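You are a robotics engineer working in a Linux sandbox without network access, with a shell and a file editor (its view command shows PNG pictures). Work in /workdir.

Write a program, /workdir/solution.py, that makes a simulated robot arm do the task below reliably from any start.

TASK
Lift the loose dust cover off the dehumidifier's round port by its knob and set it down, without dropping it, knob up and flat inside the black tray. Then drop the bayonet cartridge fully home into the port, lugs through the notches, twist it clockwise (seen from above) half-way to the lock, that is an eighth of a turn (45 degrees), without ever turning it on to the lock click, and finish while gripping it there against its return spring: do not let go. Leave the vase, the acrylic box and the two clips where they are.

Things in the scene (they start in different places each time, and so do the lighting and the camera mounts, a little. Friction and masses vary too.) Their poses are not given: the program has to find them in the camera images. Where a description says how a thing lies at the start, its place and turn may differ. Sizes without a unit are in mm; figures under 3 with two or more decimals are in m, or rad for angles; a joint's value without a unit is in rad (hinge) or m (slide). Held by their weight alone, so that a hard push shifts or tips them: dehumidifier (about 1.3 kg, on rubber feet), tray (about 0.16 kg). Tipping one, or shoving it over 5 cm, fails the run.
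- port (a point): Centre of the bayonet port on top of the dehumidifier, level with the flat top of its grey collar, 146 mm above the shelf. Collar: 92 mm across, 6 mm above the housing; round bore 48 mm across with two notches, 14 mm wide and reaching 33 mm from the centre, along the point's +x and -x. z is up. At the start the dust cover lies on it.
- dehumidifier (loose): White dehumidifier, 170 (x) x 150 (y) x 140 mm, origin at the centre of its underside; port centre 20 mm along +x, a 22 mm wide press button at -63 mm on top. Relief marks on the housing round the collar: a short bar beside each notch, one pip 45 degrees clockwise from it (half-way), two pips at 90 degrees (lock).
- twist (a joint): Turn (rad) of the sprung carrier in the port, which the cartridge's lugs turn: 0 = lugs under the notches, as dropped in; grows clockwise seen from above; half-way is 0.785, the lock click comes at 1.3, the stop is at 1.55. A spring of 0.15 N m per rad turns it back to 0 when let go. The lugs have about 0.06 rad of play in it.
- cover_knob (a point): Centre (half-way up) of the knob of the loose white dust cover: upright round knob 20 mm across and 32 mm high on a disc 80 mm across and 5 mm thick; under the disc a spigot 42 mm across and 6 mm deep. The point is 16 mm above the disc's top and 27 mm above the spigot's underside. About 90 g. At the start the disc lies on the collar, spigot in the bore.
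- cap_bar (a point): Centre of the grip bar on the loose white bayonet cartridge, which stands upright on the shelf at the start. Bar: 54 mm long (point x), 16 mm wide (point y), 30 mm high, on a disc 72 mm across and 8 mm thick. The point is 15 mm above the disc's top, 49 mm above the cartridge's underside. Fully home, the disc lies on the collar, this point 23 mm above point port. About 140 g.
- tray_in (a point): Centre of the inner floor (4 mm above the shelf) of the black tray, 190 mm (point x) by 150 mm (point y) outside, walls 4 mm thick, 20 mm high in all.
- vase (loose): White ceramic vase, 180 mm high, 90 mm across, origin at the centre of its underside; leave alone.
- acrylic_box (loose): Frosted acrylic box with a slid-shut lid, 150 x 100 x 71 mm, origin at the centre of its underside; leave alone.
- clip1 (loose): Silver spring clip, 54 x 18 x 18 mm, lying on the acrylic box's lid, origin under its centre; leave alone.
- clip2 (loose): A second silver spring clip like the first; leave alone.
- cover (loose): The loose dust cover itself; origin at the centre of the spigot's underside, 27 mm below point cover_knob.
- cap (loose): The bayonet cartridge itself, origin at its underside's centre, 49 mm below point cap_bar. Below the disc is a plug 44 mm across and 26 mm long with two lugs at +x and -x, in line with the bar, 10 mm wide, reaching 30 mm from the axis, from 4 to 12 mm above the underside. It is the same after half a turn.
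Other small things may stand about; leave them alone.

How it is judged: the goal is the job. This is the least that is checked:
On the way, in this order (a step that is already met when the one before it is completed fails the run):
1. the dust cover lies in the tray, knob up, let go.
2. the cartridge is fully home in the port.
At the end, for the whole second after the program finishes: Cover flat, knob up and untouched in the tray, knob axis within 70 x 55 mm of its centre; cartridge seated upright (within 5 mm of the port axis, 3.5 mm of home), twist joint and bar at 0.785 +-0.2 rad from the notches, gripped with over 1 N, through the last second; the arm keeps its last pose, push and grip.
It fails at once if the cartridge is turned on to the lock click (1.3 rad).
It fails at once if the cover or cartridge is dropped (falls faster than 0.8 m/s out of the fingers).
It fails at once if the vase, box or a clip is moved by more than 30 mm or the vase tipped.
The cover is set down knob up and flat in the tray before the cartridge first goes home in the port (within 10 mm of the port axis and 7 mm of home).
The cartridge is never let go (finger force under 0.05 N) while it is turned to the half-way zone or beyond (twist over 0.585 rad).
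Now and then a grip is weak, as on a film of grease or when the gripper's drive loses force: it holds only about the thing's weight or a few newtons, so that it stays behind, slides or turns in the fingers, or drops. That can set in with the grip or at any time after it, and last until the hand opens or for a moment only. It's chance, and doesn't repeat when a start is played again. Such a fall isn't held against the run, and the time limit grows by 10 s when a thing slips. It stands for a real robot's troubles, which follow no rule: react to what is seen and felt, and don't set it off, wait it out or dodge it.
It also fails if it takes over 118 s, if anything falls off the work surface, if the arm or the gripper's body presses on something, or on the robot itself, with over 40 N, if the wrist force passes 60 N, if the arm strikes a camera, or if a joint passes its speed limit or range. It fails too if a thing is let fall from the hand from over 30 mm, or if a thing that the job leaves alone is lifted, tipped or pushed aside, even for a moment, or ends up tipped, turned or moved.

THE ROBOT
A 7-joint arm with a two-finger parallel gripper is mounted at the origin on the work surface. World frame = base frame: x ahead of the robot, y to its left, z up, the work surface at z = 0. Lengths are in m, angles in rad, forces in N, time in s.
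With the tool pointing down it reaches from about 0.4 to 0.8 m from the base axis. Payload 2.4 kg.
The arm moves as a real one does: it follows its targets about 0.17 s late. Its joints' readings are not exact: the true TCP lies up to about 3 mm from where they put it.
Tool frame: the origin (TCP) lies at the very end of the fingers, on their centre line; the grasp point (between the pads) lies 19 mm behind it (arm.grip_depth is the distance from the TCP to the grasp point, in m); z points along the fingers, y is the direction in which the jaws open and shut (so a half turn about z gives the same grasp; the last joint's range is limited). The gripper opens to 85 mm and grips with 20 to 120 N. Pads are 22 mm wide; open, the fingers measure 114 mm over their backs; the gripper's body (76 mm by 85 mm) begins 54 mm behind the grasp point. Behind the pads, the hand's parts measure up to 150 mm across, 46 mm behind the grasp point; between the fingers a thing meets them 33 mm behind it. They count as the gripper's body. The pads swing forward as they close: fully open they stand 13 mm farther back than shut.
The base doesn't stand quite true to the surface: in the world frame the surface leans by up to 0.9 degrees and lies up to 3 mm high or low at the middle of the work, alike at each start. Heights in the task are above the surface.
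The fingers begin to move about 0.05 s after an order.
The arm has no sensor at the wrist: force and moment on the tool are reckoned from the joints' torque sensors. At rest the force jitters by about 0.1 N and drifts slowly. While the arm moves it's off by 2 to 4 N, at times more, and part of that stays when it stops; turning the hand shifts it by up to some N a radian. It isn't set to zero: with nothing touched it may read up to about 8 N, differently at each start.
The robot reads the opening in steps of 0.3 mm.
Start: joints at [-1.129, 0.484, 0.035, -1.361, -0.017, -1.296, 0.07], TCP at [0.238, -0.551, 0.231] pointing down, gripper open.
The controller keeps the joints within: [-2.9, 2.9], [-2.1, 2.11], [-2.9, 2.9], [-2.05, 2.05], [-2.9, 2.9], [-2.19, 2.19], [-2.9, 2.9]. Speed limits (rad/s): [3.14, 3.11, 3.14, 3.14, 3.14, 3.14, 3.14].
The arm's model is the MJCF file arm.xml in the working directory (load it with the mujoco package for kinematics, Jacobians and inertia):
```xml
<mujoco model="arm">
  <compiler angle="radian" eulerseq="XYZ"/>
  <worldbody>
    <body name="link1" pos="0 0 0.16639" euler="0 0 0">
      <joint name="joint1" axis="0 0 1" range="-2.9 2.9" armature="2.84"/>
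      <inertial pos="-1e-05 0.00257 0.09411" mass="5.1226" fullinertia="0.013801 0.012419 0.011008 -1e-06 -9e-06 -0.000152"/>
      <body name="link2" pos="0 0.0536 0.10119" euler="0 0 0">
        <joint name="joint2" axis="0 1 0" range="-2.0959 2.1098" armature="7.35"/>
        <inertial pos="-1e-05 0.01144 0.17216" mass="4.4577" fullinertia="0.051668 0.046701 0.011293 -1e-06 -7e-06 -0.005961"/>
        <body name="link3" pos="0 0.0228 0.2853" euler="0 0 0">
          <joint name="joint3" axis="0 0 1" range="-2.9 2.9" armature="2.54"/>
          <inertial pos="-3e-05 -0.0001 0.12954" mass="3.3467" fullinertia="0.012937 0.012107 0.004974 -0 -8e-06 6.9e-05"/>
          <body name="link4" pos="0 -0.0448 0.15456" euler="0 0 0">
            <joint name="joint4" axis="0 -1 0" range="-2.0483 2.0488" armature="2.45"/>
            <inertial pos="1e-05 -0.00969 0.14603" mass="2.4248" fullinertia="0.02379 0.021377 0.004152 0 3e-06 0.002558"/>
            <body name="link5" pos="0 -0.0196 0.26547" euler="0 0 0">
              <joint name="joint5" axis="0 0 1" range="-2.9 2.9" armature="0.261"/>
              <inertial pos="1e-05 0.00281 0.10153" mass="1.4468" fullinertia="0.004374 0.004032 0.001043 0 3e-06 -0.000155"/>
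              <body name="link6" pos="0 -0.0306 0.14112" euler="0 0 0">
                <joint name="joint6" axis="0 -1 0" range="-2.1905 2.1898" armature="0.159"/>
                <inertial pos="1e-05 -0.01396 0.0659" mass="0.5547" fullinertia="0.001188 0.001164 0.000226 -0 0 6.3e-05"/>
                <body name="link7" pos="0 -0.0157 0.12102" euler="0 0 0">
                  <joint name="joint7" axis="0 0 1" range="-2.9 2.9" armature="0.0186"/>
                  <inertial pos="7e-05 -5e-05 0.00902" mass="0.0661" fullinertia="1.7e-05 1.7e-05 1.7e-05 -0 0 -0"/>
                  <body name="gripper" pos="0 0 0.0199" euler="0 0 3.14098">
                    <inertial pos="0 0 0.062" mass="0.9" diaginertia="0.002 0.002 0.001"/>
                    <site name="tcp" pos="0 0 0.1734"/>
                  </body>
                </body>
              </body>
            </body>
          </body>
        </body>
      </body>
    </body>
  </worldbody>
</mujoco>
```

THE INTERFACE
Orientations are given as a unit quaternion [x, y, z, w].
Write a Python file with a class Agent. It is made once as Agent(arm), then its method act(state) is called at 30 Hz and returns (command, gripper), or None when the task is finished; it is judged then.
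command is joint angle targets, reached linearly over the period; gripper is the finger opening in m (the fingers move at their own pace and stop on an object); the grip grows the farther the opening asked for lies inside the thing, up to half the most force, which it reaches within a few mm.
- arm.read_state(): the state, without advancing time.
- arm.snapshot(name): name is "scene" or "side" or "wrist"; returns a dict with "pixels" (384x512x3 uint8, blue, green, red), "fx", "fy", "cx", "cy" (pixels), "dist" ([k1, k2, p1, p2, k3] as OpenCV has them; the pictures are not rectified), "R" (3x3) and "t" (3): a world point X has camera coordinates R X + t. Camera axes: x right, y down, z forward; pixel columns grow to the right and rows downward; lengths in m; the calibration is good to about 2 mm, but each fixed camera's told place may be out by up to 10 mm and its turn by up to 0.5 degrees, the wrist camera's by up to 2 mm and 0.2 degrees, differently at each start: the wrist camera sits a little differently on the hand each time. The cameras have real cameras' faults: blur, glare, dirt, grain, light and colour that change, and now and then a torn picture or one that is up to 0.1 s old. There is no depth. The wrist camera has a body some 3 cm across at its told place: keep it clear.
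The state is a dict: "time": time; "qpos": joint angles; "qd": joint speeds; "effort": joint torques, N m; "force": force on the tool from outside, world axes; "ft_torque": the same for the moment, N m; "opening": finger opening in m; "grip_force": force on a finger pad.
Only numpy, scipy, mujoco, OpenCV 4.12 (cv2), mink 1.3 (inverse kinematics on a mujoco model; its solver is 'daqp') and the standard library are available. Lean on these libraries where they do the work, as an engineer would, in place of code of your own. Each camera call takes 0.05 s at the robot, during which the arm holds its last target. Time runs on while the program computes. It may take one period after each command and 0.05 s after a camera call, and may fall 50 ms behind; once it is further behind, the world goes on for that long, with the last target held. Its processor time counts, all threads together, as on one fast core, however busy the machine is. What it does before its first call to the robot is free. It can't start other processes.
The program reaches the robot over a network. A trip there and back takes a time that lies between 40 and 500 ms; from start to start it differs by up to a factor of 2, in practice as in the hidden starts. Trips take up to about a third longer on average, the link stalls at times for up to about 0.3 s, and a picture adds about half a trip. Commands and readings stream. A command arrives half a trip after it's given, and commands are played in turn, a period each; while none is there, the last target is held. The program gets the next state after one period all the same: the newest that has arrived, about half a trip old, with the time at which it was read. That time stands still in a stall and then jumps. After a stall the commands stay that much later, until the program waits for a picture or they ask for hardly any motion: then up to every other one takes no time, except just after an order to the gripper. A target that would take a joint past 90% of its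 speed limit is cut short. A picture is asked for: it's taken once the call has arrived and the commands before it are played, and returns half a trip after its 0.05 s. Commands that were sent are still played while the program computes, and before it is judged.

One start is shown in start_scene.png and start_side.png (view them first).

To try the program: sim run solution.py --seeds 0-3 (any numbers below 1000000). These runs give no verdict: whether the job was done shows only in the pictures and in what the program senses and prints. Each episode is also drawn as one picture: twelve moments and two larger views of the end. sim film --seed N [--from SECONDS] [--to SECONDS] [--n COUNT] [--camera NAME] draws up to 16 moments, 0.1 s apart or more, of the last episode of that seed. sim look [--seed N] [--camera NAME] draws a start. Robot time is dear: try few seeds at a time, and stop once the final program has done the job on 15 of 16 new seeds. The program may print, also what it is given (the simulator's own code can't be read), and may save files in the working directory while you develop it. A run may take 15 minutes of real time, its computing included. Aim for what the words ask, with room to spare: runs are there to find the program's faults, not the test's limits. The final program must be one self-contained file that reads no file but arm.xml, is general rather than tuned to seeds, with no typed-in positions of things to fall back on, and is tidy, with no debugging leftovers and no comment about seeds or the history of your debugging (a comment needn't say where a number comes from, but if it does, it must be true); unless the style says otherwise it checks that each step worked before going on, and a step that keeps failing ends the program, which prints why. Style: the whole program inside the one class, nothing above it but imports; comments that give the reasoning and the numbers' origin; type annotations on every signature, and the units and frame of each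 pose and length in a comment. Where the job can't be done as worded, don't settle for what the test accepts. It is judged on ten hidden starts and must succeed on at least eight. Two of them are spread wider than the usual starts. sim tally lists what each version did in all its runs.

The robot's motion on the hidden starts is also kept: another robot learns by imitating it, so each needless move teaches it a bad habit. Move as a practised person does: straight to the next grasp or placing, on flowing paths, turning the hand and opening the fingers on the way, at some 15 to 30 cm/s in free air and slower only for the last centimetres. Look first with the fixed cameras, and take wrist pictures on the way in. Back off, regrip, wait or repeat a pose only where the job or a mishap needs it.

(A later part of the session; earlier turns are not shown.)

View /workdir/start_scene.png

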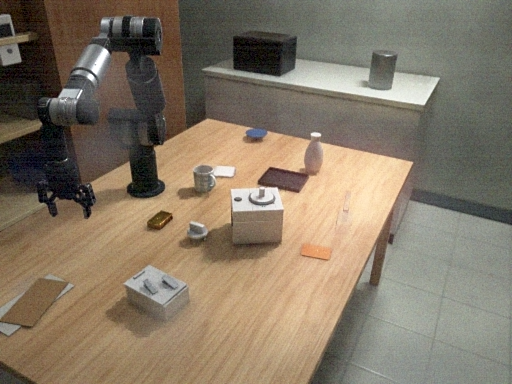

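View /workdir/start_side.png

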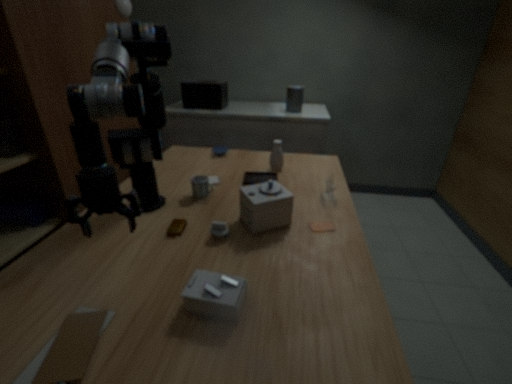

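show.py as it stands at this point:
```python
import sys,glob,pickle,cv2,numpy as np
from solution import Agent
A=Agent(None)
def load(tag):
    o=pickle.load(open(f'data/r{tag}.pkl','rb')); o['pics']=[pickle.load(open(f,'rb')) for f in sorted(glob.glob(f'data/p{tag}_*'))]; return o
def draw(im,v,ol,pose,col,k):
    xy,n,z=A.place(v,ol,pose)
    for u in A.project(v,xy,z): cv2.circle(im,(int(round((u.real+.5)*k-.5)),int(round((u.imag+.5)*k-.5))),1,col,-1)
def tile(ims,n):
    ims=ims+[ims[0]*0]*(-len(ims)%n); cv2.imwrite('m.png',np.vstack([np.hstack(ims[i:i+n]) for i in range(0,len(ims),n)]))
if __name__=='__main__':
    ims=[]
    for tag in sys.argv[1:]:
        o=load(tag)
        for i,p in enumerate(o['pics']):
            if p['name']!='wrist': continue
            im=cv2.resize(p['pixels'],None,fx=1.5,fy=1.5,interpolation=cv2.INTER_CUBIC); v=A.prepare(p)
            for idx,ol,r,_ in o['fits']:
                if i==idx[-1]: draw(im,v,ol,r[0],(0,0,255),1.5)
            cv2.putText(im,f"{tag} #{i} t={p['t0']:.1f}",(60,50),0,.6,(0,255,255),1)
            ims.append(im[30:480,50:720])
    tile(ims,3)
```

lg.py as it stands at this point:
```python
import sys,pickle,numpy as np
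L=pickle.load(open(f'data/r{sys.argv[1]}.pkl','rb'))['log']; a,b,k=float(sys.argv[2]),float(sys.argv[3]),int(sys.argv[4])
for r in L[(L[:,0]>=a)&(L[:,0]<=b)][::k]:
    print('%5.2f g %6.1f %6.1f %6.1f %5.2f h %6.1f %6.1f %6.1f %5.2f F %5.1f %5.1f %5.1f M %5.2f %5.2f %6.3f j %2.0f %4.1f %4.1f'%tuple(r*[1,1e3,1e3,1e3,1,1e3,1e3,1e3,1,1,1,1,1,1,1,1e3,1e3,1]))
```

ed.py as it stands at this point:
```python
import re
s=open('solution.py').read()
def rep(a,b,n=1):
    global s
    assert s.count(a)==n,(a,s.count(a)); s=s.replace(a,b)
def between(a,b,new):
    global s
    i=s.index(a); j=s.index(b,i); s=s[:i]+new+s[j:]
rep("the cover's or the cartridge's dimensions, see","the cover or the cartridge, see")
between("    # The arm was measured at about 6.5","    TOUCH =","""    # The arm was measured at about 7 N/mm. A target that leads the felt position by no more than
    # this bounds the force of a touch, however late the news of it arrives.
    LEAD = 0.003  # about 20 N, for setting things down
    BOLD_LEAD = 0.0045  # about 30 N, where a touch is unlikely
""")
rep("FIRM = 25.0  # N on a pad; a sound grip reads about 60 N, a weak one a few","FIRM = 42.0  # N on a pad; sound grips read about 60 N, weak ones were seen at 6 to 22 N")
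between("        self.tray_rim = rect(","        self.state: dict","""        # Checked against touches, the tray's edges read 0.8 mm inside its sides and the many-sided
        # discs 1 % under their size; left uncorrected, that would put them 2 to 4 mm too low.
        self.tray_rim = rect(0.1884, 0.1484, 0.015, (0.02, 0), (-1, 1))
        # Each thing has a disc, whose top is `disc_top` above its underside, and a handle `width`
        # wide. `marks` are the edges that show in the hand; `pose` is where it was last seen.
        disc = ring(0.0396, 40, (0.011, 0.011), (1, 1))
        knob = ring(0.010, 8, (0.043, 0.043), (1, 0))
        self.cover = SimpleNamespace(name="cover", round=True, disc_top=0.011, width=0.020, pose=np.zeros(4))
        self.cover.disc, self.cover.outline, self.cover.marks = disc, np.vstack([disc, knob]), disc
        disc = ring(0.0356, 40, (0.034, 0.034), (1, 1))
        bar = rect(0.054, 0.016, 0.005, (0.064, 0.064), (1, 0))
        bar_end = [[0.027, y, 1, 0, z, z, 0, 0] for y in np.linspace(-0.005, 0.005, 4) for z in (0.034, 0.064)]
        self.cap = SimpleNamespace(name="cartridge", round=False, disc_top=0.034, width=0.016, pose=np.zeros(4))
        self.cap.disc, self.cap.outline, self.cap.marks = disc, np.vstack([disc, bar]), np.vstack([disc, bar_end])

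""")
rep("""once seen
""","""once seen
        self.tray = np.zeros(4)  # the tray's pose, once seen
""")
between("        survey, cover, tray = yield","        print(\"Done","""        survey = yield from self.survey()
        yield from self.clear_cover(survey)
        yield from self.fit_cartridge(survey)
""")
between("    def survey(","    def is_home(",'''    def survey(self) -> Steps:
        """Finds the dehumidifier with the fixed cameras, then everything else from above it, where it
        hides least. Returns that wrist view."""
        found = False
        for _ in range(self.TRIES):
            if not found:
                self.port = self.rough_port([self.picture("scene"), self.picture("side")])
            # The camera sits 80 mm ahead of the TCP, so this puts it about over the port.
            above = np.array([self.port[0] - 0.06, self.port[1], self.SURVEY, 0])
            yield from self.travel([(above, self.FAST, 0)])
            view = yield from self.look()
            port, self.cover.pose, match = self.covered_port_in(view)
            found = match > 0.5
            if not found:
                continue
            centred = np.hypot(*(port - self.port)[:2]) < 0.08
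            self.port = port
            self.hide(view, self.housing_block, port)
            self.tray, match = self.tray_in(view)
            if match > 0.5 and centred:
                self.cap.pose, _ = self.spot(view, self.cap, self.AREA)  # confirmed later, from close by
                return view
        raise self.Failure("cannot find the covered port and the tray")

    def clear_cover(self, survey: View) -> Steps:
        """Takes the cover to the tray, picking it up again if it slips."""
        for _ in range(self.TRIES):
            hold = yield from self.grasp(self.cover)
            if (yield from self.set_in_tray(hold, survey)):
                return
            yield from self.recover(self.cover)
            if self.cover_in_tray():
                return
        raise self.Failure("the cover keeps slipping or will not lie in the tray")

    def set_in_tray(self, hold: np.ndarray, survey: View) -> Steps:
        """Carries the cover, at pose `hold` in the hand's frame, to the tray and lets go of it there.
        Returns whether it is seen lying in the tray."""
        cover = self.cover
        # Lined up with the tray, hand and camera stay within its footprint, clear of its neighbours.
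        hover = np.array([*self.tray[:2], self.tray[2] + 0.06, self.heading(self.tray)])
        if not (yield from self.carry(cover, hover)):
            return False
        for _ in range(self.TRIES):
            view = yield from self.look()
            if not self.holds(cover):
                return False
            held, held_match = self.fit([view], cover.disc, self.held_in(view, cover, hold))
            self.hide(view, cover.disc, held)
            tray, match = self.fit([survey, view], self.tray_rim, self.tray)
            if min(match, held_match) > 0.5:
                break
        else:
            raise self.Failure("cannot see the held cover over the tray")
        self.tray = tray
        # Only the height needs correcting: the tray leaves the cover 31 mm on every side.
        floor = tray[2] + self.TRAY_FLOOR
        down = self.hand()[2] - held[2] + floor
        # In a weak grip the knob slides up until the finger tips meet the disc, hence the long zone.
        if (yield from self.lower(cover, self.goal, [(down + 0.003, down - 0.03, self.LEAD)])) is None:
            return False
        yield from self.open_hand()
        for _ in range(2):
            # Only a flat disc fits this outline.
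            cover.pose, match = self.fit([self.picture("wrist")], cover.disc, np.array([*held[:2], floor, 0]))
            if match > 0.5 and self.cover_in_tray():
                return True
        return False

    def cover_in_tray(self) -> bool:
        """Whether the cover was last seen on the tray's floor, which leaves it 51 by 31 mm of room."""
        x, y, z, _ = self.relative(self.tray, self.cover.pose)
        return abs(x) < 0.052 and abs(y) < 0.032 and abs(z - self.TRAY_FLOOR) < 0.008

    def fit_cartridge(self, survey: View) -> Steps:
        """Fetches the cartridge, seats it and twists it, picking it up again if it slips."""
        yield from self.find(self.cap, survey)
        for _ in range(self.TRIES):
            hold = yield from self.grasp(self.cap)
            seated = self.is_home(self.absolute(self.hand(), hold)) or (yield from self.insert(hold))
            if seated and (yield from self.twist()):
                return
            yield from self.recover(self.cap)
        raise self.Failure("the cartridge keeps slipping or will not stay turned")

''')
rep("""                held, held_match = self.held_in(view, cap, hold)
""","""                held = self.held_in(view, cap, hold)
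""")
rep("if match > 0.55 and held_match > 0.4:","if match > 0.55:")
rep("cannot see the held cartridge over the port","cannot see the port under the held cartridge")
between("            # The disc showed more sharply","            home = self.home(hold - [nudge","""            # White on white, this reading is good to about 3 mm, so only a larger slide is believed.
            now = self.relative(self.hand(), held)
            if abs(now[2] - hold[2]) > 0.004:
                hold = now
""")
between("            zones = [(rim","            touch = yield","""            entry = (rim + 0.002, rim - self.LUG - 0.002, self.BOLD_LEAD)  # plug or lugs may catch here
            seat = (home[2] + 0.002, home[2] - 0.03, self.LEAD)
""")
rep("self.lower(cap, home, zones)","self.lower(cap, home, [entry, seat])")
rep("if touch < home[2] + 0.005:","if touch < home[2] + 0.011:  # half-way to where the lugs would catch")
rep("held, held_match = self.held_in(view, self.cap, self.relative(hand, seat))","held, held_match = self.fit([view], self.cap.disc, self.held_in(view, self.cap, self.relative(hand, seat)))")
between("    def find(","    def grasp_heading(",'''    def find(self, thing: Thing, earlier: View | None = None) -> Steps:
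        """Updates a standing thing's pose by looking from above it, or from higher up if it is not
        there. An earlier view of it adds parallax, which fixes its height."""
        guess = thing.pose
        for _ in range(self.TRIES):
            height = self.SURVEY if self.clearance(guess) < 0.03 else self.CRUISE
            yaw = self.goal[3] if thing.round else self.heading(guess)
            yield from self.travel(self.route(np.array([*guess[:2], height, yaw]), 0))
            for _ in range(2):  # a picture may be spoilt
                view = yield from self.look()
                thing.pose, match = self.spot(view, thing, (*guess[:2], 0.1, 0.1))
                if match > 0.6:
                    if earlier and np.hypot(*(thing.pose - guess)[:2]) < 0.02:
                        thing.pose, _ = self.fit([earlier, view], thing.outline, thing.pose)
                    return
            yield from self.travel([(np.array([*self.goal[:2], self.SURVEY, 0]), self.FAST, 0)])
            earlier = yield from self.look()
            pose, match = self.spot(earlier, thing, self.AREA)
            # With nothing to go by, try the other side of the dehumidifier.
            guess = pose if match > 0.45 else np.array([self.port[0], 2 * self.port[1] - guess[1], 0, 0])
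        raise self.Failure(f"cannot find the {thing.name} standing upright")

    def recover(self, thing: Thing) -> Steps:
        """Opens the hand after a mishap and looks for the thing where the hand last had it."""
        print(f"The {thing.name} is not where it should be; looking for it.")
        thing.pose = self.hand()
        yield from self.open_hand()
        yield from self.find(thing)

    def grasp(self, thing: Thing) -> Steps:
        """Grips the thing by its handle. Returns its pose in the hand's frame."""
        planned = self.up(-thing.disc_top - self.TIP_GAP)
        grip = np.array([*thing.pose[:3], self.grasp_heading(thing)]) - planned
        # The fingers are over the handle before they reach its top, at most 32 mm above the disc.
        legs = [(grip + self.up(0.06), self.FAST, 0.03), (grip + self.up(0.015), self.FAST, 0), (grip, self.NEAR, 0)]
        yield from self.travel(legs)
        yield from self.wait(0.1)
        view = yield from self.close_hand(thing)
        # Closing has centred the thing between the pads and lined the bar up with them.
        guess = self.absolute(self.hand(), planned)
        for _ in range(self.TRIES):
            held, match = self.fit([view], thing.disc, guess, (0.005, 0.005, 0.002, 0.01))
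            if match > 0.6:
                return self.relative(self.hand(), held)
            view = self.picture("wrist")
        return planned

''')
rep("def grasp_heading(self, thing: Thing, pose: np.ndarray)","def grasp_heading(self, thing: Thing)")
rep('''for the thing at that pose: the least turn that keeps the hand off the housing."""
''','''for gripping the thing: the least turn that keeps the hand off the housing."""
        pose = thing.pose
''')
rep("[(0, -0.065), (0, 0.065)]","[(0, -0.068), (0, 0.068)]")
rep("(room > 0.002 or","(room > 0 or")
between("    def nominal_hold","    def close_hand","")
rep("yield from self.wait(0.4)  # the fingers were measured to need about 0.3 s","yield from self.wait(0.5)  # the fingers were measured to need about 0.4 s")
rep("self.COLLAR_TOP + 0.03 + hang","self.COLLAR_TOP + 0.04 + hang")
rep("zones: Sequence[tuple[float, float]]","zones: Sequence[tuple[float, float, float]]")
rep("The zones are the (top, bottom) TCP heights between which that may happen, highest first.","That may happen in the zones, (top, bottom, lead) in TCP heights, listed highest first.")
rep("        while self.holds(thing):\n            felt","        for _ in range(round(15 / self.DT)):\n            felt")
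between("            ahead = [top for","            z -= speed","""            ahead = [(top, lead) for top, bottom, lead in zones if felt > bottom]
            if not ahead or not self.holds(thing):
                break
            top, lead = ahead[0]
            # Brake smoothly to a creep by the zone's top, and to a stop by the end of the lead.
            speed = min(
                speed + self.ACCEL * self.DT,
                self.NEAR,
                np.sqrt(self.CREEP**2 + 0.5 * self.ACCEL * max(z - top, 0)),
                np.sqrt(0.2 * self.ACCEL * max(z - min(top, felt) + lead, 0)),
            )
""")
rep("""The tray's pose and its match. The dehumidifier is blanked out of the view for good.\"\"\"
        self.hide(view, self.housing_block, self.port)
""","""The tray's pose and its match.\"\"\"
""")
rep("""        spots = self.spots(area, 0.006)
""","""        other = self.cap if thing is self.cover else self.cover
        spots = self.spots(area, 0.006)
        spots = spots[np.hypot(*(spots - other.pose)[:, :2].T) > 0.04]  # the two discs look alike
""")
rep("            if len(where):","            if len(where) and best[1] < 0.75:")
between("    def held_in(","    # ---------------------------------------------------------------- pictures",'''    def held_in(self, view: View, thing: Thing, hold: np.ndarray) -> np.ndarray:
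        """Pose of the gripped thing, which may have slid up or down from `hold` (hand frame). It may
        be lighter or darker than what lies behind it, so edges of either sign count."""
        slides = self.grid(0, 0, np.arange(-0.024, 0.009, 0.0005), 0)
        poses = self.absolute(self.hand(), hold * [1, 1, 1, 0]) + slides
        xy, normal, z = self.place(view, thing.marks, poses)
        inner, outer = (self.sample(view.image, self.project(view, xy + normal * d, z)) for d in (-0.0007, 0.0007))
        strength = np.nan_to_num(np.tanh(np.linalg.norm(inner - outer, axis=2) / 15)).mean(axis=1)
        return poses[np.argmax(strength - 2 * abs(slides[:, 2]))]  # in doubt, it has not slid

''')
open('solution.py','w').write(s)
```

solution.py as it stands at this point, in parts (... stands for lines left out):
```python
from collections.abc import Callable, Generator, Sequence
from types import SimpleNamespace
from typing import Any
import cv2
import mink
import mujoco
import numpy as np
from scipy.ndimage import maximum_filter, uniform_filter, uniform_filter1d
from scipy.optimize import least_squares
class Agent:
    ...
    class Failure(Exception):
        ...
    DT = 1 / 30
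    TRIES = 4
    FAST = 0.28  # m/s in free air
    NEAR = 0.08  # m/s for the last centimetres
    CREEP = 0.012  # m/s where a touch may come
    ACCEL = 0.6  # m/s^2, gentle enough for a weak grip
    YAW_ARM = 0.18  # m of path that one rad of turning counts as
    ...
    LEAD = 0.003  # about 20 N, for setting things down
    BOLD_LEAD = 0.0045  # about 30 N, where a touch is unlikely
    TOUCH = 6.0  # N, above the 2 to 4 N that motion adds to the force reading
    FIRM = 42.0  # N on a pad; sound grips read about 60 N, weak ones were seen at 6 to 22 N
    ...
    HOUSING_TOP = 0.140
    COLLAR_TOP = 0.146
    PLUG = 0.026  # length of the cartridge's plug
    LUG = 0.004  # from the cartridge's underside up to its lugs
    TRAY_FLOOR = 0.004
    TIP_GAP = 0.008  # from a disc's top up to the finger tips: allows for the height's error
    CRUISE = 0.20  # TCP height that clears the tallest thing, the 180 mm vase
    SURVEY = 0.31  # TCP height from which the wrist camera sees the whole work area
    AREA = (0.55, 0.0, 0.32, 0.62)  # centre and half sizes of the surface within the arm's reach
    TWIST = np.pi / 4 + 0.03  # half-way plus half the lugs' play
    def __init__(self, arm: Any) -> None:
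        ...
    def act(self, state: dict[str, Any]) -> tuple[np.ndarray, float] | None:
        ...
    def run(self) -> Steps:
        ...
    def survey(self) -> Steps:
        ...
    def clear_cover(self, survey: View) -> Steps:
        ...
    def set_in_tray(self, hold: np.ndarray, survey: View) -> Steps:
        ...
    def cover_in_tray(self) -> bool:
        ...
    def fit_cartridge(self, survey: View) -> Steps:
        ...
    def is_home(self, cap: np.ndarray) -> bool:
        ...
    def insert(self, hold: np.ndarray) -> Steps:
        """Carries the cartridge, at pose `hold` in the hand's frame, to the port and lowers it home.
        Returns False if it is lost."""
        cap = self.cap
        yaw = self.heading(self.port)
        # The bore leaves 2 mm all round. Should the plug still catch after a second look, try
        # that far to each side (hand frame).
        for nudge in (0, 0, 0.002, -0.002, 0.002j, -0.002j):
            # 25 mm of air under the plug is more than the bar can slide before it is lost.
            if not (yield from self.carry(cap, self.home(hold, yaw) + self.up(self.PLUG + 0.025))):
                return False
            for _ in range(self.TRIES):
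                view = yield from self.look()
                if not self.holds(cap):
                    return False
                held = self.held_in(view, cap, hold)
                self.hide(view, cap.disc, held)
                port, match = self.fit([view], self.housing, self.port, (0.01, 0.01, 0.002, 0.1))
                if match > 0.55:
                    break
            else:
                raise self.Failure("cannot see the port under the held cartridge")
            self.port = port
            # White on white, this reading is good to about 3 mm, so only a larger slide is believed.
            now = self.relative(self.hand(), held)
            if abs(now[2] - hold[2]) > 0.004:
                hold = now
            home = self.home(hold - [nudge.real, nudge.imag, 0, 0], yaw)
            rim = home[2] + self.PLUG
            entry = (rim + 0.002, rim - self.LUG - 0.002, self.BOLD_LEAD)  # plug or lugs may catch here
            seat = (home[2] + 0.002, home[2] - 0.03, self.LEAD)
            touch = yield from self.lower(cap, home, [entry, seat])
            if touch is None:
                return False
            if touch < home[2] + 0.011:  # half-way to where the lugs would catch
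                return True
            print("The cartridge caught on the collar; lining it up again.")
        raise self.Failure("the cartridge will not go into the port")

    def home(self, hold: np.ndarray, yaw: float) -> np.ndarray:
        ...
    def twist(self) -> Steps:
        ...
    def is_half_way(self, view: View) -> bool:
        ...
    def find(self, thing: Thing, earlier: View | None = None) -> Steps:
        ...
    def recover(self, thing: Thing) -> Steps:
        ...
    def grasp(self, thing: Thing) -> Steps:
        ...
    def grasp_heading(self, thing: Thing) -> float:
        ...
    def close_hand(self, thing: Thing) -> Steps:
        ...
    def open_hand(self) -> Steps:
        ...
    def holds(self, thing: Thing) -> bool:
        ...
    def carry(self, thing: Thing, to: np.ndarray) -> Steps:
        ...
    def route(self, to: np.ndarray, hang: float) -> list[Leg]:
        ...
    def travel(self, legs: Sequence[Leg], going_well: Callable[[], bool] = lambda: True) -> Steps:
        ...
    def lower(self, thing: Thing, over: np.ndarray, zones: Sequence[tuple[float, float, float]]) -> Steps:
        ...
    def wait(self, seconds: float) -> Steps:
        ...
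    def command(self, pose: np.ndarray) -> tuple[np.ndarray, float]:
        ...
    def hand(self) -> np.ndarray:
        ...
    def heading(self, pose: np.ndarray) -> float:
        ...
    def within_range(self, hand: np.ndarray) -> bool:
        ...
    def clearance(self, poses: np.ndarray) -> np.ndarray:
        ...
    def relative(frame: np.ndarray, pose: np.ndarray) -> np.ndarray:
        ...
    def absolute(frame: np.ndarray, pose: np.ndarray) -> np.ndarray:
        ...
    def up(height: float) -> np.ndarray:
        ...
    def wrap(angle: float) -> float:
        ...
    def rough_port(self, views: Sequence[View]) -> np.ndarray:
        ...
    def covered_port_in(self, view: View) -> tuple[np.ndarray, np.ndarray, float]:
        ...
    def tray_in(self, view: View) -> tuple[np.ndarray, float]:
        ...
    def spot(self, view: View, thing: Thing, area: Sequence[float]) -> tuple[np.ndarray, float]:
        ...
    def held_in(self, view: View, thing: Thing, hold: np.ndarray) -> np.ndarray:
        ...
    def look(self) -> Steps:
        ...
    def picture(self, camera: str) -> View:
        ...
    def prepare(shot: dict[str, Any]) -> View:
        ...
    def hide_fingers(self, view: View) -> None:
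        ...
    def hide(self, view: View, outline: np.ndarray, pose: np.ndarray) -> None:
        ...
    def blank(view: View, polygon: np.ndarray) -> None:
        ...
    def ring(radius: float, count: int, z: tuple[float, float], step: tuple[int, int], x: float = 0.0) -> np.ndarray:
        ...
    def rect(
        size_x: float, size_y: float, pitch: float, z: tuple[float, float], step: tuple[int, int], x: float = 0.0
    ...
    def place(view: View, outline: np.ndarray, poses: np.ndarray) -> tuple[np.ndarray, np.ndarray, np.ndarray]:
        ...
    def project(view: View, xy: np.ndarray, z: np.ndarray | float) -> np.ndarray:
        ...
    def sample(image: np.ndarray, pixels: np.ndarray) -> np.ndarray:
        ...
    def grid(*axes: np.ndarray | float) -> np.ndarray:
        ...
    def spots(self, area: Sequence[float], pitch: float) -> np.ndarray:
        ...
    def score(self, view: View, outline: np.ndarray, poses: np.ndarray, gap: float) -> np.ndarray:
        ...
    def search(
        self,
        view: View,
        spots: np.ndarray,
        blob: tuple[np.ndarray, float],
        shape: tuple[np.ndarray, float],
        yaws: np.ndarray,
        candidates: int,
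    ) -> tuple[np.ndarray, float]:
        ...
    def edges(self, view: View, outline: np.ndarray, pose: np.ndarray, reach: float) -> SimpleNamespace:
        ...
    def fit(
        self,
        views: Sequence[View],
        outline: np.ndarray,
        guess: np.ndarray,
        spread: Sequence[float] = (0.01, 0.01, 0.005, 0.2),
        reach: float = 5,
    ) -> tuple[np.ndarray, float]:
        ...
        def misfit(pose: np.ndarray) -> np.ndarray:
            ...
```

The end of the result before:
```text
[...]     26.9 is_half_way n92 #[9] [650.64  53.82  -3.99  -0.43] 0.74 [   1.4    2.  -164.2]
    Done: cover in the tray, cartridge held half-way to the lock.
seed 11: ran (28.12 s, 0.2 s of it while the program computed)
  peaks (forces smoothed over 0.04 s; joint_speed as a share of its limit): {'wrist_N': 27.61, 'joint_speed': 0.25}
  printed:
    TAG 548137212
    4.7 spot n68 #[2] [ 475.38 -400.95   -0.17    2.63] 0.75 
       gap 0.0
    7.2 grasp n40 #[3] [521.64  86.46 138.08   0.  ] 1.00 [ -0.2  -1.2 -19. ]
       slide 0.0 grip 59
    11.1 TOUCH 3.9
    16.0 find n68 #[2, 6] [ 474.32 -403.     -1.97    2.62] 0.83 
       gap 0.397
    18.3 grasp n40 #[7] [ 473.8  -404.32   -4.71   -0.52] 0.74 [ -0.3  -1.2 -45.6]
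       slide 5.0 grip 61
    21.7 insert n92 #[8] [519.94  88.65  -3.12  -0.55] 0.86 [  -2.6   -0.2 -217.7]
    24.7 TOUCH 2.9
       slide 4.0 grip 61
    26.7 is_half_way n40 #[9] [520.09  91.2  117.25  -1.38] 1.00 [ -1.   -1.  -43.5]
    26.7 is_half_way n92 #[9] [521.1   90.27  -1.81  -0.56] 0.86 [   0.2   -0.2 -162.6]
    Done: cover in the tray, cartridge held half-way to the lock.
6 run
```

```bash
cd /workdir; cat > crop.py <<'E'
from show import *
ims=[]
for spec in sys.argv[1:]:
    tag,idx=spec.split(':'); o=load(tag)
    for i in map(int,idx.split(',')):
        p=o['pics'][i]; im=cv2.resize(p['pixels'],None,fx=3,fy=3,interpolation=cv2.INTER_CUBIC); v=A.prepare(p)
        for ix,ol,r,_ in o['fits']:
            if i==ix[-1]: draw(im,v,ol,r[0],(0,0,255),3)
        ims.append(im[380:830,540:1020])
tile(ims,4)
E
python crop.py 467997709:7,8 548137212:7,8 467406383:7,8 547005151:7,8 468199567:7,8,9,4
```

View /workdir/m.png

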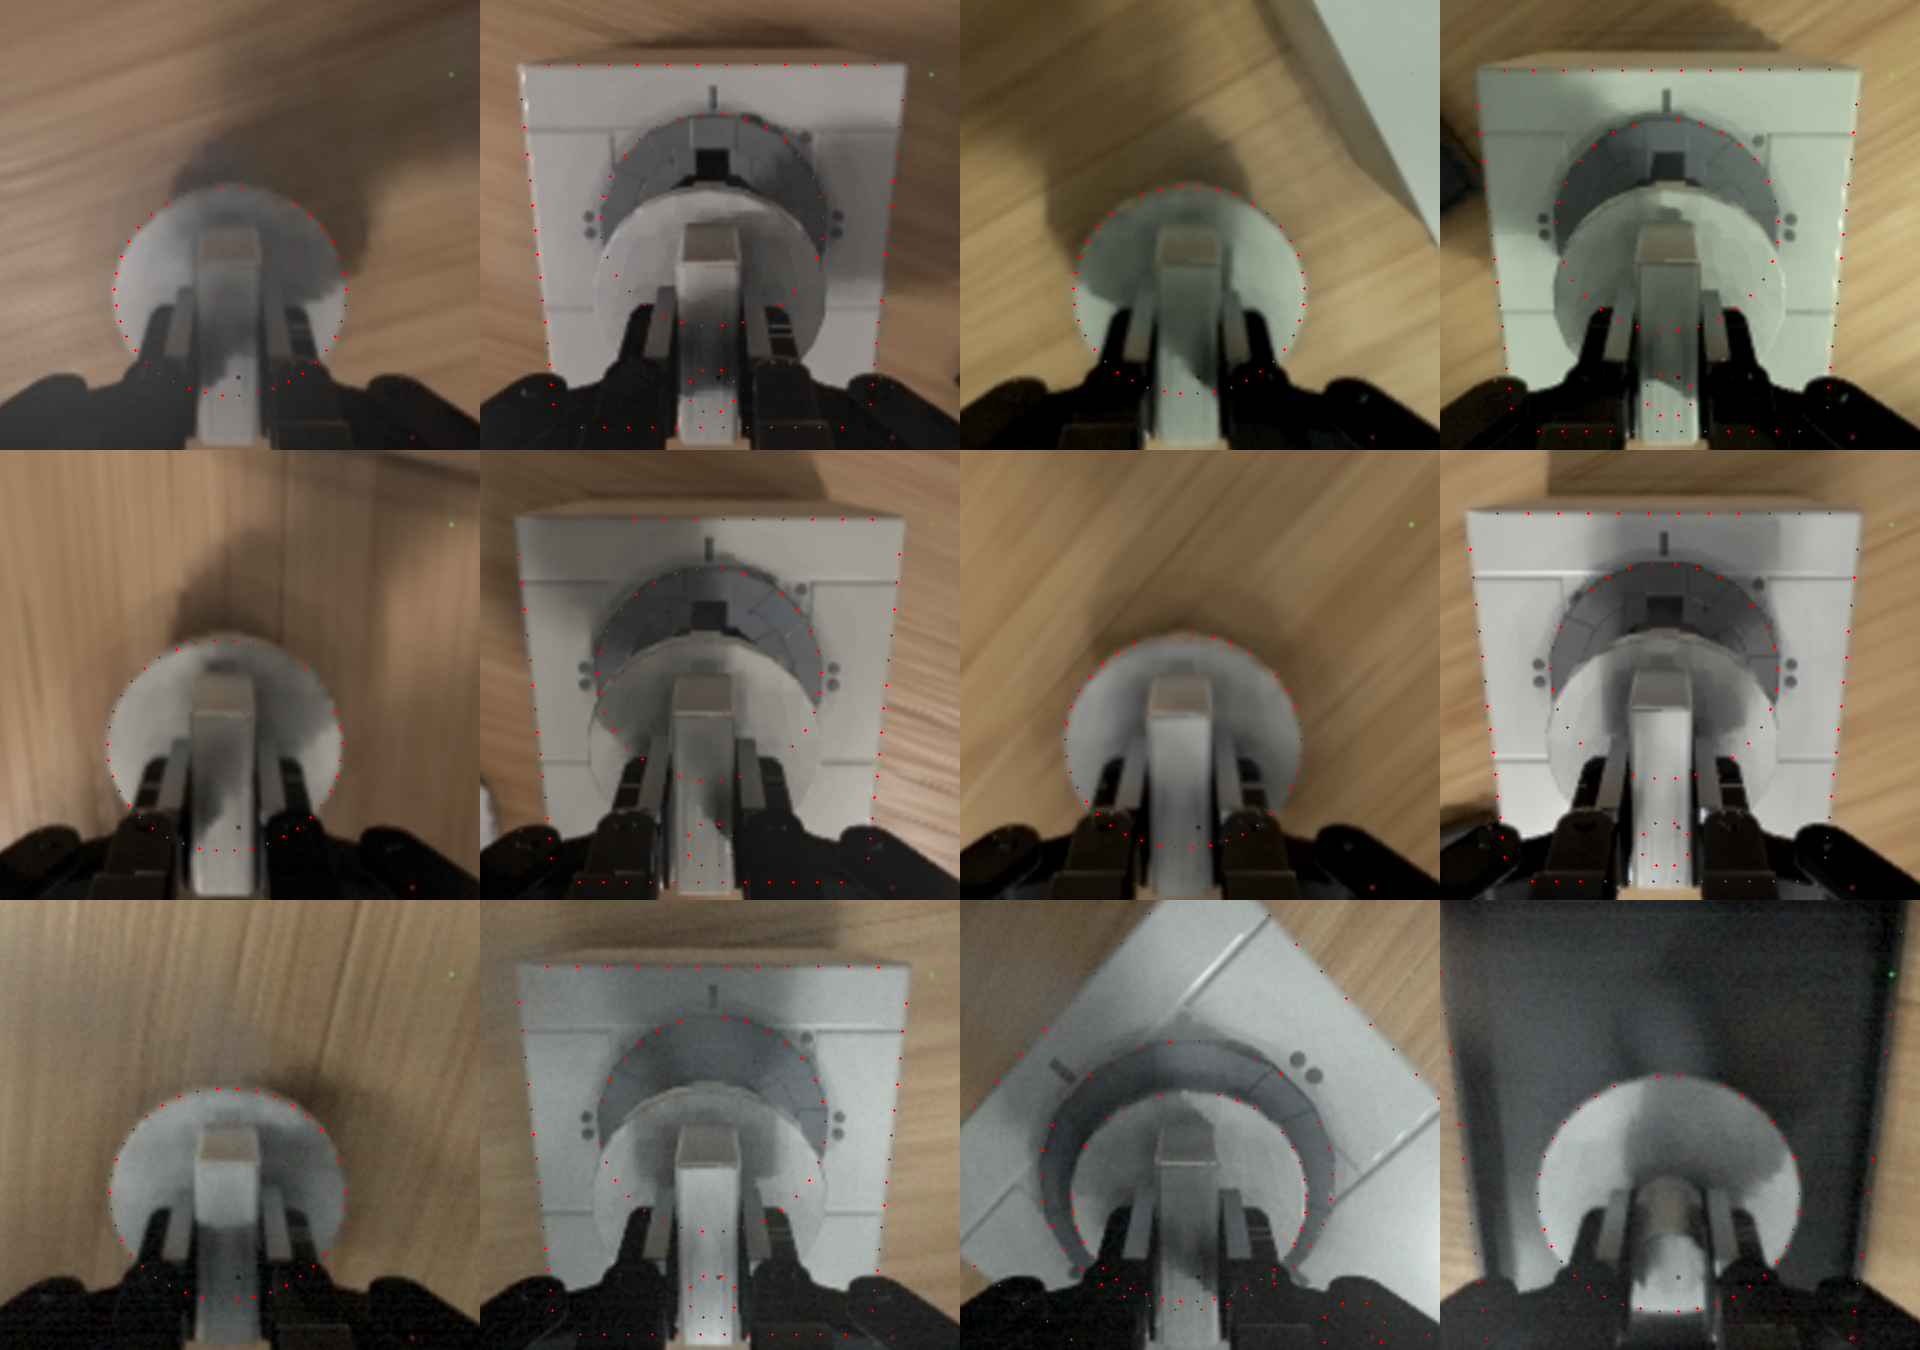

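```bash
cd /workdir; cat > ed4.py <<'E'
exec(open('ed.py').read().split('rep("the cover')[0])
rep("""            # White on white, this reading is good to about 3 mm, so only a larger slide is believed.
""","""            # White on white, this reading is coarse, so only a clear slide downwards is believed.
""")
rep("if abs(now[2] - hold[2]) > 0.004:","if now[2] < hold[2] - 0.004:")
open('solution.py','w').write(s)
E
python ed4.py
cat > inj_tail.py <<'E'

_Dbg=Agent
class Agent(_Dbg):
    n={}
    def once(s,k):
        s.n[k]=s.n.get(k,0)+1; return s.n[k]
    def carry(s,t,to):
        k=s.once(t.name)
        if k==1 and MODE=='A':   # stays behind
            print('INJ stay',t.name); j=s.jaws; s.jaws=t.width+.004; yield from s.wait(.3)
            g=super().carry(t,to)
            for i in range(1000):
                if i==16: s.jaws=j
                try: yield next(g)
                except StopIteration as e: return e.value
        if k==1 and MODE=='B':   # left on the housing top (cover) or collar (cartridge)
            print('INJ leave',t.name); j=s.jaws
            p=s.absolute(s.port,np.array([-.045,-.025,0,0]) if t.round else np.array([-.03,.03,0,0])); p[3]=s.goal[3]+.4; p[2]=.146+t.disc_top+.008+.004
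            yield from s.travel([(np.array([*s.goal[:2],.24,s.goal[3]]),.28,.03),(p+s.up(.05),.28,.02),(p,.08,0)]); yield from s.wait(.4)
            s.jaws=.044; yield from s.wait(.6); yield from s.travel([(p+s.up(.06),.2,0)]); s.jaws=j; yield from s.wait(1)
        if k==1 and MODE=='C' and t.round:   # left on the table beside the housing
            print('INJ table'); j=s.jaws
            sg=np.sign(s.relative(s.port,s.tray)[1]); p=s.absolute(s.port,np.array([-.02,sg*.135,0,0])); p[3]=s.port[3]+sg*np.pi/2; p[2]=.025
            yield from s.travel([(np.array([*s.goal[:2],.21,s.goal[3]]),.28,.03),(p+s.up(.185),.28,.02),(p,.2,0)]); yield from s.wait(.4)
            s.jaws=.044; yield from s.wait(.6); p2=p+s.up(.18); yield from s.travel([(p2,.2,0)]); p2[3]=0;  s.jaws=j; yield from s.travel([(p2,.2,0)]); yield from s.wait(1)
        return (yield from super().carry(t,to))
    def lower(s,t,over,z):
        if not t.round:
            k=s.once('lower')
            if MODE=='A' and k==1: print('INJ jam'); over=s.absolute(over,np.array([.004,0,0,0]))
            if MODE=='C' and k==1: print('INJ jam'); over=s.absolute(over,np.array([0,.003,0,0]))
        return (yield from super().lower(t,over,z))
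    def is_half_way(s,v):
        r=super().is_half_way(v); k=s.once('half')
        if MODE=='A' and k<=2: print('INJ not half'); return False
        if MODE=='C' and k==1: print('INJ weak'); s.state=dict(s.state,grip_force=10.); s.fake=True; return False
        return r
    def act(s,st):
        if getattr(s,'fake',False):
            st=dict(st,grip_force=min(10.,st['grip_force']))
            if s.jaws>.03: s.fake=False
        return super().act(st)
E
cat > inj.sh <<'E'
(cat solution.py dbg_tail.py; echo "MODE='$1'"; cat inj_tail.py) > inj$1.py; sim run inj$1.py --seeds $2 | tee -a runs.log
E
sh inj.sh A 12; sh inj.sh B 13; sh inj.sh C 9
```

```text
seed 12: ran (53.5 s, 0.21 s of it while the program computed)
  peaks (forces smoothed over 0.04 s; joint_speed as a share of its limit): {'wrist_N': 22.13, 'joint_speed': 0.43}
  printed:
    TAG 689496806
       gap 0.0
    6.8 grasp n40 #[3] [457.49  53.7  139.68   0.  ] 1.00 [ -0.6  -0.5 -19.8]
    INJ stay cover
    The cover is not where it should be; looking for it.
    10.0 spot n48 #[4] [560.77 176.75  -0.06  -0.21] 0.31 
       gap 0.0
    12.2 grasp n40 #[5] [457.56  53.73 139.65   0.02] 1.00 [ -0.8  -0.5 -20.2]
       slide 0.0 grip 59
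    16.2 TOUCH 1.9
    21.0 find n68 #[2, 8] [ 412.12 -366.28   -2.18    1.32] 0.89 
       gap 0.336
    The grip is weak; gripping again.
    The grip is weak; gripping again.
    25.5 grasp n40 #[11] [ 412.46 -365.27   -2.38    1.32] 0.83 [  1.   -0.3 -41.9]
    INJ stay cartridge
    The cartridge is not where it should be; looking for it.
       gap 0.336
    The grip is weak; gripping again.
    32.2 grasp n40 #[14] [ 413.01 -365.38   -1.61    1.31] 0.83 [  1.   -0.3 -42.6]
       slide 4.5 grip 60
    35.6 insert n92 #[15] [457.44  53.28  -0.4   -0.38] 0.90 [   0.8   -0.6 -214.8]
    INJ jam
    37.4 TOUCH 24.0
    The cartridge caught on the collar; lining it up again.
       slide 2.5 grip 60
    38.5 insert n92 #[16] [457.3   53.32  -0.61  -0.38] 0.96 [   0.9   -0.3 -213.6]
    41.8 TOUCH -1.3
       slide 0.5 grip 60
    43.8 is_half_way n40 #[17] [456.28  53.11 118.78  -1.2 ] 1.00 [  0.9  -0.6 -42. ]
    43.8 is_half_way n92 #[17] [456.58  53.19  -0.37  -0.38] 0.96 [   1.    -0.3 -161.1]
    INJ not half
       slide 1.0 grip 60
    44.3 is_half_way n40 #[18] [456.27  53.21 119.28  -1.2 ] 1.00 [  0.8  -0.5 -42.1]
    44.3 is_half_way n92 #[18] [456.58  53.22  -0.24  -0.38] 0.96 [   1.    -0.3 -161.6]
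    INJ not half
    The cartridge is not where it should be; looking for it.
    47.9 spot n68 #[19] [465.63 150.28 -24.65   2.76] 0.31 
       gap 0.0
    50.2 grasp n40 #[20] [456.22  52.27 118.93  -0.38] 1.00 [ -0.6  -0.7 -43.4]
       slide -1.0 grip 60
    52.1 is_half_way n40 #[21] [457.04  51.95 118.49  -1.19] 1.00 [  0.1  -0.6 -43.9]
    52.1 is_half_way n92 #[21] [456.66  53.18  -0.38  -0.38] 0.96 [  -1.1   -0.5 -162.7]
    Done: cover in the tray, cartridge held half-way to the lock.
seed 12 drawn, picture: /workdir/pics/film_29_12.png
1 run
seed 13: ran (47.53 s, 0.2 s of it while the program computed)
  peaks (forces smoothed over 0.04 s; joint_speed as a share of its limit): {'wrist_N': 35.88, 'joint_speed': 0.42}
  printed:
    TAG 863780071
       gap 0.0
    7.2 grasp n40 #[3] [716.45  60.53 137.85  -0.  ] 1.00 [ -1.   -1.6 -20.1]
    INJ leave cover
    The cover is not where it should be; looking for it.
    13.3 spot n48 #[4] [621.45 150.96  -0.3   -0.14] 0.38 
       gap 0.0
    The grip is weak; gripping again.
    16.9 grasp n40 #[6] [660.97  45.23 142.08   0.4 ] 0.83 [  0.1  -1.4 -11.8]
       slide 0.0 grip 60
    19.7 set_in_tray n40 #[7] [566.79 356.64  47.97   0.17] 0.75 
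    21.0 TOUCH 7.2
    25.7 find n68 #[2, 9] [ 507.24 -285.6    -3.23    0.26] 0.88 
       gap 0.317
    The grip is weak; gripping again.
    29.2 grasp n40 #[11] [ 507.54 -287.2    -1.75    0.26] 1.00 [  0.   -1.5 -40.5]
    INJ leave cartridge
    The cartridge is not where it should be; looking for it.
    36.9 spot n68 #[12] [621.5  129.22   1.18   0.68] 0.32 
       gap 0.0
    38.9 grasp n40 #[13] [699.38  96.34 143.17   0.63] 0.91 [ -1.1  -1.6 -42.1]
       slide 0.0 grip 55
    41.0 insert n92 #[14] [715.99  62.02  -2.87  -0.28] 0.92 [  -2.1   -2.2 -215. ]
    44.2 TOUCH -0.1
       slide 3.0 grip 54
    46.1 is_half_way n40 #[15] [714.41  63.28 117.55  -1.16] 0.96 [ -1.2  -2.2 -41.2]
    46.1 is_half_way n92 #[15] [715.13  63.5   -1.81  -0.29] 0.75 [  -1.    -1.4 -160.6]
    Done: cover in the tray, cartridge held half-way to the lock.
seed 13 drawn, picture: /workdir/pics/film_30_13.png
1 run
seed 9: ran (43.26 s, 0.19 s of it while the program computed)
  peaks (forces smoothed over 0.04 s; joint_speed as a share of its limit): {'wrist_N': 19.58, 'joint_speed': 0.34}
  printed:
    TAG 000259412
       gap 0.0
    6.2 grasp n40 #[3] [541.1  -40.4  138.35  -0.  ] 1.00 [ -1.3  -1.3 -19.7]
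    INJ table
    The cover is not where it should be; looking for it.
       gap 0.06
    17.1 grasp n40 #[5] [ 569.76 -171.79   -1.88   -0.26] 1.00 [ -1.   -1.4 -20.3]
       slide 0.0 grip 59
    21.0 TOUCH 3.1
    25.1 find n68 #[2, 8] [505.91 232.54  -1.86   2.84] 0.93 
       gap 0.193
    27.3 grasp n40 #[9] [505.62 230.84  -4.25  -0.3 ] 0.88 [ -0.4  -1.8 -45. ]
       slide 3.5 grip 61
    29.9 insert n92 #[10] [541.57 -38.51  -2.76   0.34] 0.86 [  -0.9   -2.3 -217.6]
    INJ jam
    31.2 TOUCH 24.8
    The cartridge caught on the collar; lining it up again.
       slide 1.0 grip 61
    32.2 insert n92 #[11] [541.68 -38.55  -2.74   0.34] 0.90 [  -0.    -1.9 -215.6]
    35.4 TOUCH -1.1
       slide 3.0 grip 61
    37.2 is_half_way n40 #[12] [539.35 -38.6  117.59  -0.5 ] 1.00 [ -1.   -1.7 -43.5]
    37.2 is_half_way n92 #[12] [540.11 -38.2   -1.64   0.34] 0.67 [  -0.5   -1.  -162.8]
    INJ weak
    The grip is weak; gripping again.
       slide 1.5 grip 61
    41.9 is_half_way n40 #[14] [539.56 -38.69 117.58  -0.49] 0.96 [ -1.3  -1.7 -44.9]
    41.9 is_half_way n92 #[14] [540.41 -38.36  -2.31   0.33] 0.73 [  -0.7   -1.  -164.7]
    Done: cover in the tray, cartridge held half-way to the lock.
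seed 9 drawn, picture: /workdir/pics/film_31_9.png
1 run
```

```bash
cd /workdir; python - <<'E'
from show import *
for t in ['689496806','863780071']:
    for i,p in enumerate(load(t)['pics']): print(i,round(p['t0'],2),round(p['st']['opening']*1e3,1),round(p['st']['grip_force'],1),end=' | ')
    print()
E
python lg.py 689496806 22.6 25.8 2; python lg.py 863780071 27.4 29.4 2
```

```text
0 0.26 85.4 0.0 | 1 0.72 85.4 0.0 | 2 4.42 49.9 0.0 | 3 6.76 17.9 58.2 | 4 10.04 43.8 0.0 | 5 12.25 17.9 58.3 | 6 14.92 17.9 58.6 | 7 16.91 43.8 0.0 | 8 20.98 43.8 0.0 | 9 23.14 15.7 23.7 | 10 24.36 15.7 8.6 | 11 25.48 14.7 62.1 | 12 28.61 43.8 0.0 | 13 30.97 16.0 5.4 | 14 32.21 14.7 60.9 | 15 35.62 14.7 59.7 | 16 38.52 14.7 59.7 | 17 43.77 14.7 59.8 | 18 44.34 14.7 59.6 | 19 47.93 43.8 0.0 | 20 50.21 14.7 60.8 | 21 52.09 14.7 60.4 | 
0 0.28 85.4 0.0 | 1 0.63 85.4 0.0 | 2 4.77 49.9 0.0 | 3 7.2 17.9 58.7 | 4 13.33 43.8 0.0 | 5 15.63 19.8 6.6 | 6 16.89 18.6 60.3 | 7 19.69 18.2 60.4 | 8 21.82 43.8 0.0 | 9 25.69 43.8 0.0 | 10 27.97 16.0 6.5 | 11 29.18 14.7 61.1 | 12 36.88 43.8 0.0 | 13 38.93 14.7 60.9 | 14 40.98 15.0 54.8 | 15 46.11 15.0 54.0 | 
22.61 g  412.1 -366.3   39.8  1.32 h  412.1 -366.2   40.5  1.32 F   2.7   2.0  -0.4 M -0.47  0.59 -0.605 j  6 39.4  0.0
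22.68 g  412.1 -366.3   39.8  1.32 h  412.3 -366.4   40.4  1.32 F   2.7   2.1  -0.5 M -0.50  0.55 -0.617 j  6 28.2  0.0
22.74 g  412.1 -366.3   39.8  1.32 h  412.4 -366.4   40.4  1.32 F   2.7   2.0  -0.4 M -0.47  0.54 -0.589 j  6 19.5  0.0
23.18 g  412.1 -366.3   39.8  1.32 h  412.5 -366.6   40.3  1.32 F   2.8   2.0   1.8 M -0.56  0.42 -0.580 j 44 15.7 23.5
23.25 g  412.1 -366.3   39.8  1.32 h  412.5 -366.6   40.3  1.32 F   2.9   1.9   2.1 M -0.58  0.38 -0.584 j 44 15.7 23.4
23.33 g  412.1 -366.3   39.8  1.32 h  412.5 -366.6   40.2  1.32 F   3.1   1.7   2.2 M -0.57  0.32 -0.569 j 44 15.7 23.4
23.38 g  412.1 -366.3   39.8  1.32 h  412.5 -366.6   40.2  1.32 F   3.3   1.8   2.2 M -0.58  0.29 -0.568 j 44 15.7 23.4
23.45 g  412.1 -366.3   39.8  1.32 h  412.3 -366.5   40.0  1.32 F   2.1   2.4  -0.3 M -0.47  0.48 -0.558 j  6 17.0  0.0
23.52 g  412.1 -366.3   39.8  1.32 h  412.0 -366.2   39.7  1.32 F   2.5   2.0  -0.3 M -0.44  0.55 -0.573 j  6 26.2  0.0
23.53 g  412.1 -366.3   39.8  1.32 h  412.0 -366.2   39.6  1.32 F   2.6   1.8  -0.2 M -0.46  0.54 -0.575 j  6 28.8  0.0
23.60 g  412.1 -366.3   39.8  1.32 h  411.9 -366.1   39.5  1.32 F   2.5   2.0  -0.5 M -0.48  0.51 -0.577 j  6 38.7  0.0
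23.68 g  412.1 -366.3   39.8  1.32 h  411.8 -366.1   39.5  1.32 F   2.6   1.9  -0.4 M -0.51  0.53 -0.590 j  6 43.8  0.0
23.77 g  412.1 -366.3   39.8  1.32 h  411.9 -366.1   39.4  1.32 F   2.9   2.1  -0.7 M -0.51  0.53 -0.607 j  6 40.3  0.0
23.87 g  412.1 -366.3   39.8  1.32 h  411.9 -366.1   39.4  1.32 F   2.8   2.1  -0.6 M -0.52  0.53 -0.614 j  6 26.9  0.0
23.93 g  412.1 -366.3   39.8  1.32 h  411.9 -366.1   39.4  1.32 F   3.5   2.5   0.9 M -0.56  0.25 -0.623 j  6 17.0  1.1
24.39 g  412.1 -366.3   39.8  1.32 h  411.8 -366.1   39.4  1.32 F   2.7   2.2  -1.2 M -0.58  0.48 -0.619 j 44 15.7  8.6
24.45 g  412.1 -366.3   39.8  1.32 h  411.8 -366.1   39.4  1.32 F   2.9   2.2  -1.3 M -0.58  0.48 -0.626 j 44 15.7  8.5
24.52 g  412.1 -366.3   39.8  1.32 h  411.8 -366.1   39.4  1.32 F   2.8   2.0  -1.2 M -0.58  0.49 -0.626 j 44 15.7  8.5
24.57 g  412.1 -366.3   39.8  1.32 h  411.8 -366.1   39.4  1.32 F   2.8   2.2  -1.4 M -0.58  0.49 -0.626 j 44 15.7  8.5
24.63 g  412.1 -366.3   39.8  1.32 h  411.8 -366.1   39.4  1.32 F   2.9   2.2  -1.4 M -0.58  0.48 -0.624 j  6 15.7  8.5
24.73 g  412.1 -366.3   39.8  1.32 h  411.8 -366.1   39.4  1.32 F   2.8   2.2  -0.7 M -0.57  0.51 -0.638 j  6 26.6  0.0
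24.76 g  412.1 -366.3   39.8  1.32 h  411.8 -366.1   39.4  1.32 F   2.9   2.2  -0.9 M -0.57  0.51 -0.633 j  6 31.7  0.0
24.82 g  412.1 -366.3   39.8  1.32 h  411.8 -366.1   39.4  1.32 F   2.7   2.1  -0.7 M -0.57  0.51 -0.631 j  6 41.6  0.0
24.93 g  412.1 -366.3   39.8  1.32 h  411.8 -366.1   39.4  1.32 F   2.9   2.2  -0.8 M -0.58  0.51 -0.639 j  6 43.8  0.0
24.97 g  412.1 -366.3   39.8  1.32 h  411.8 -366.1   39.4  1.32 F   2.9   2.4  -0.9 M -0.59  0.52 -0.652 j  6 41.6  0.0
25.06 g  412.1 -366.3   39.8  1.32 h  411.8 -366.1   39.4  1.32 F   2.8   2.3  -1.0 M -0.58  0.51 -0.649 j  6 28.2  0.0
25.12 g  412.1 -366.3   39.8  1.32 h  411.8 -366.1   39.4  1.32 F   2.9   2.2  -0.8 M -0.58  0.51 -0.641 j  6 18.2  0.0
25.52 g  412.1 -366.3   39.8  1.32 h  411.9 -366.2   39.5  1.32 F   3.7   2.2   9.1 M -0.52  0.32 -0.609 j 20 14.7 62.1
25.62 g  412.1 -366.3   39.8  1.32 h  411.9 -366.2   39.5  1.32 F   3.8   2.3   9.1 M -0.53  0.32 -0.612 j 20 14.7 62.1
25.69 g  412.1 -366.3   39.8  1.32 h  411.9 -366.2   39.5  1.32 F   3.7   2.5   9.0 M -0.53  0.31 -0.617 j 20 14.7 62.1
25.75 g  412.1 -366.3   39.8  1.32 h  411.9 -366.2   39.5  1.32 F   3.8   2.3   9.1 M -0.53  0.31 -0.612 j 20 14.7 62.1
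27.41 g  507.2 -285.6   38.8  0.26 h  507.4 -285.8   39.6  0.26 F   1.2   4.0   3.2 M -0.11  0.46 -0.511 j  6 34.6  0.0
28.00 g  507.2 -285.6   38.8  0.26 h  507.4 -285.9   39.1  0.26 F   1.4   3.5   3.8 M -0.16  0.44 -0.517 j 44 16.0  6.4
28.06 g  507.2 -285.6   38.8  0.26 h  507.4 -285.9   39.0  0.26 F   1.7   3.6   3.8 M -0.16  0.44 -0.523 j 44 16.0  6.4
28.13 g  507.2 -285.6   38.8  0.26 h  507.4 -285.9   38.9  0.26 F   1.5   3.6   3.9 M -0.18  0.46 -0.516 j 44 16.0  6.4
28.20 g  507.2 -285.6   38.8  0.26 h  507.4 -285.9   38.9  0.26 F   1.4   3.4   4.1 M -0.17  0.46 -0.511 j 44 16.0  6.4
28.27 g  507.2 -285.6   38.8  0.26 h  507.3 -285.8   38.8  0.26 F   1.3   3.9   3.5 M -0.10  0.49 -0.499 j  6 18.2  0.0
28.34 g  507.2 -285.6   38.8  0.26 h  507.1 -285.7   38.7  0.26 F   1.3   3.8   3.5 M -0.11  0.48 -0.487 j  6 29.1  0.0
28.38 g  507.2 -285.6   38.8  0.26 h  507.0 -285.7   38.6  0.26 F   1.2   3.6   3.4 M -0.11  0.48 -0.476 j  6 35.5  0.0
28.45 g  507.2 -285.6   38.8  0.26 h  507.0 -285.7   38.6  0.26 F   1.1   3.6   3.3 M -0.11  0.47 -0.473 j  6 43.5  0.0
28.53 g  507.2 -285.6   38.8  0.26 h  507.0 -285.7   38.6  0.26 F   1.1   3.7   3.4 M -0.10  0.47 -0.478 j  6 43.8  0.0
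28.59 g  507.2 -285.6   38.8  0.26 h  507.0 -285.7   38.6  0.26 F   1.2   3.6   3.3 M -0.11  0.48 -0.478 j  6 39.4  0.0
28.66 g  507.2 -285.6   38.8  0.26 h  507.0 -285.7   38.6  0.26 F   1.2   3.6   3.3 M -0.10  0.48 -0.470 j  6 29.4  0.0
28.74 g  507.2 -285.6   38.8  0.26 h  507.0 -285.7   38.6  0.26 F   1.3   3.4   3.4 M -0.11  0.48 -0.469 j  6 17.0  0.0
29.18 g  507.2 -285.6   40.0  0.26 h  507.1 -285.8   38.7  0.26 F   1.7   3.0  10.9 M -0.10  0.39 -0.462 j  6 14.7 61.1
29.24 g  507.2 -285.6   42.6  0.26 h  507.1 -285.8   38.7  0.26 F   1.6   3.0  10.9 M -0.11  0.39 -0.458 j  6 14.7 61.1
29.36 g  507.2 -285.6   47.4  0.26 h  507.1 -285.8   38.7  0.26 F   1.7   3.0  10.8 M -0.11  0.39 -0.459 j  6 14.7 61.1
```

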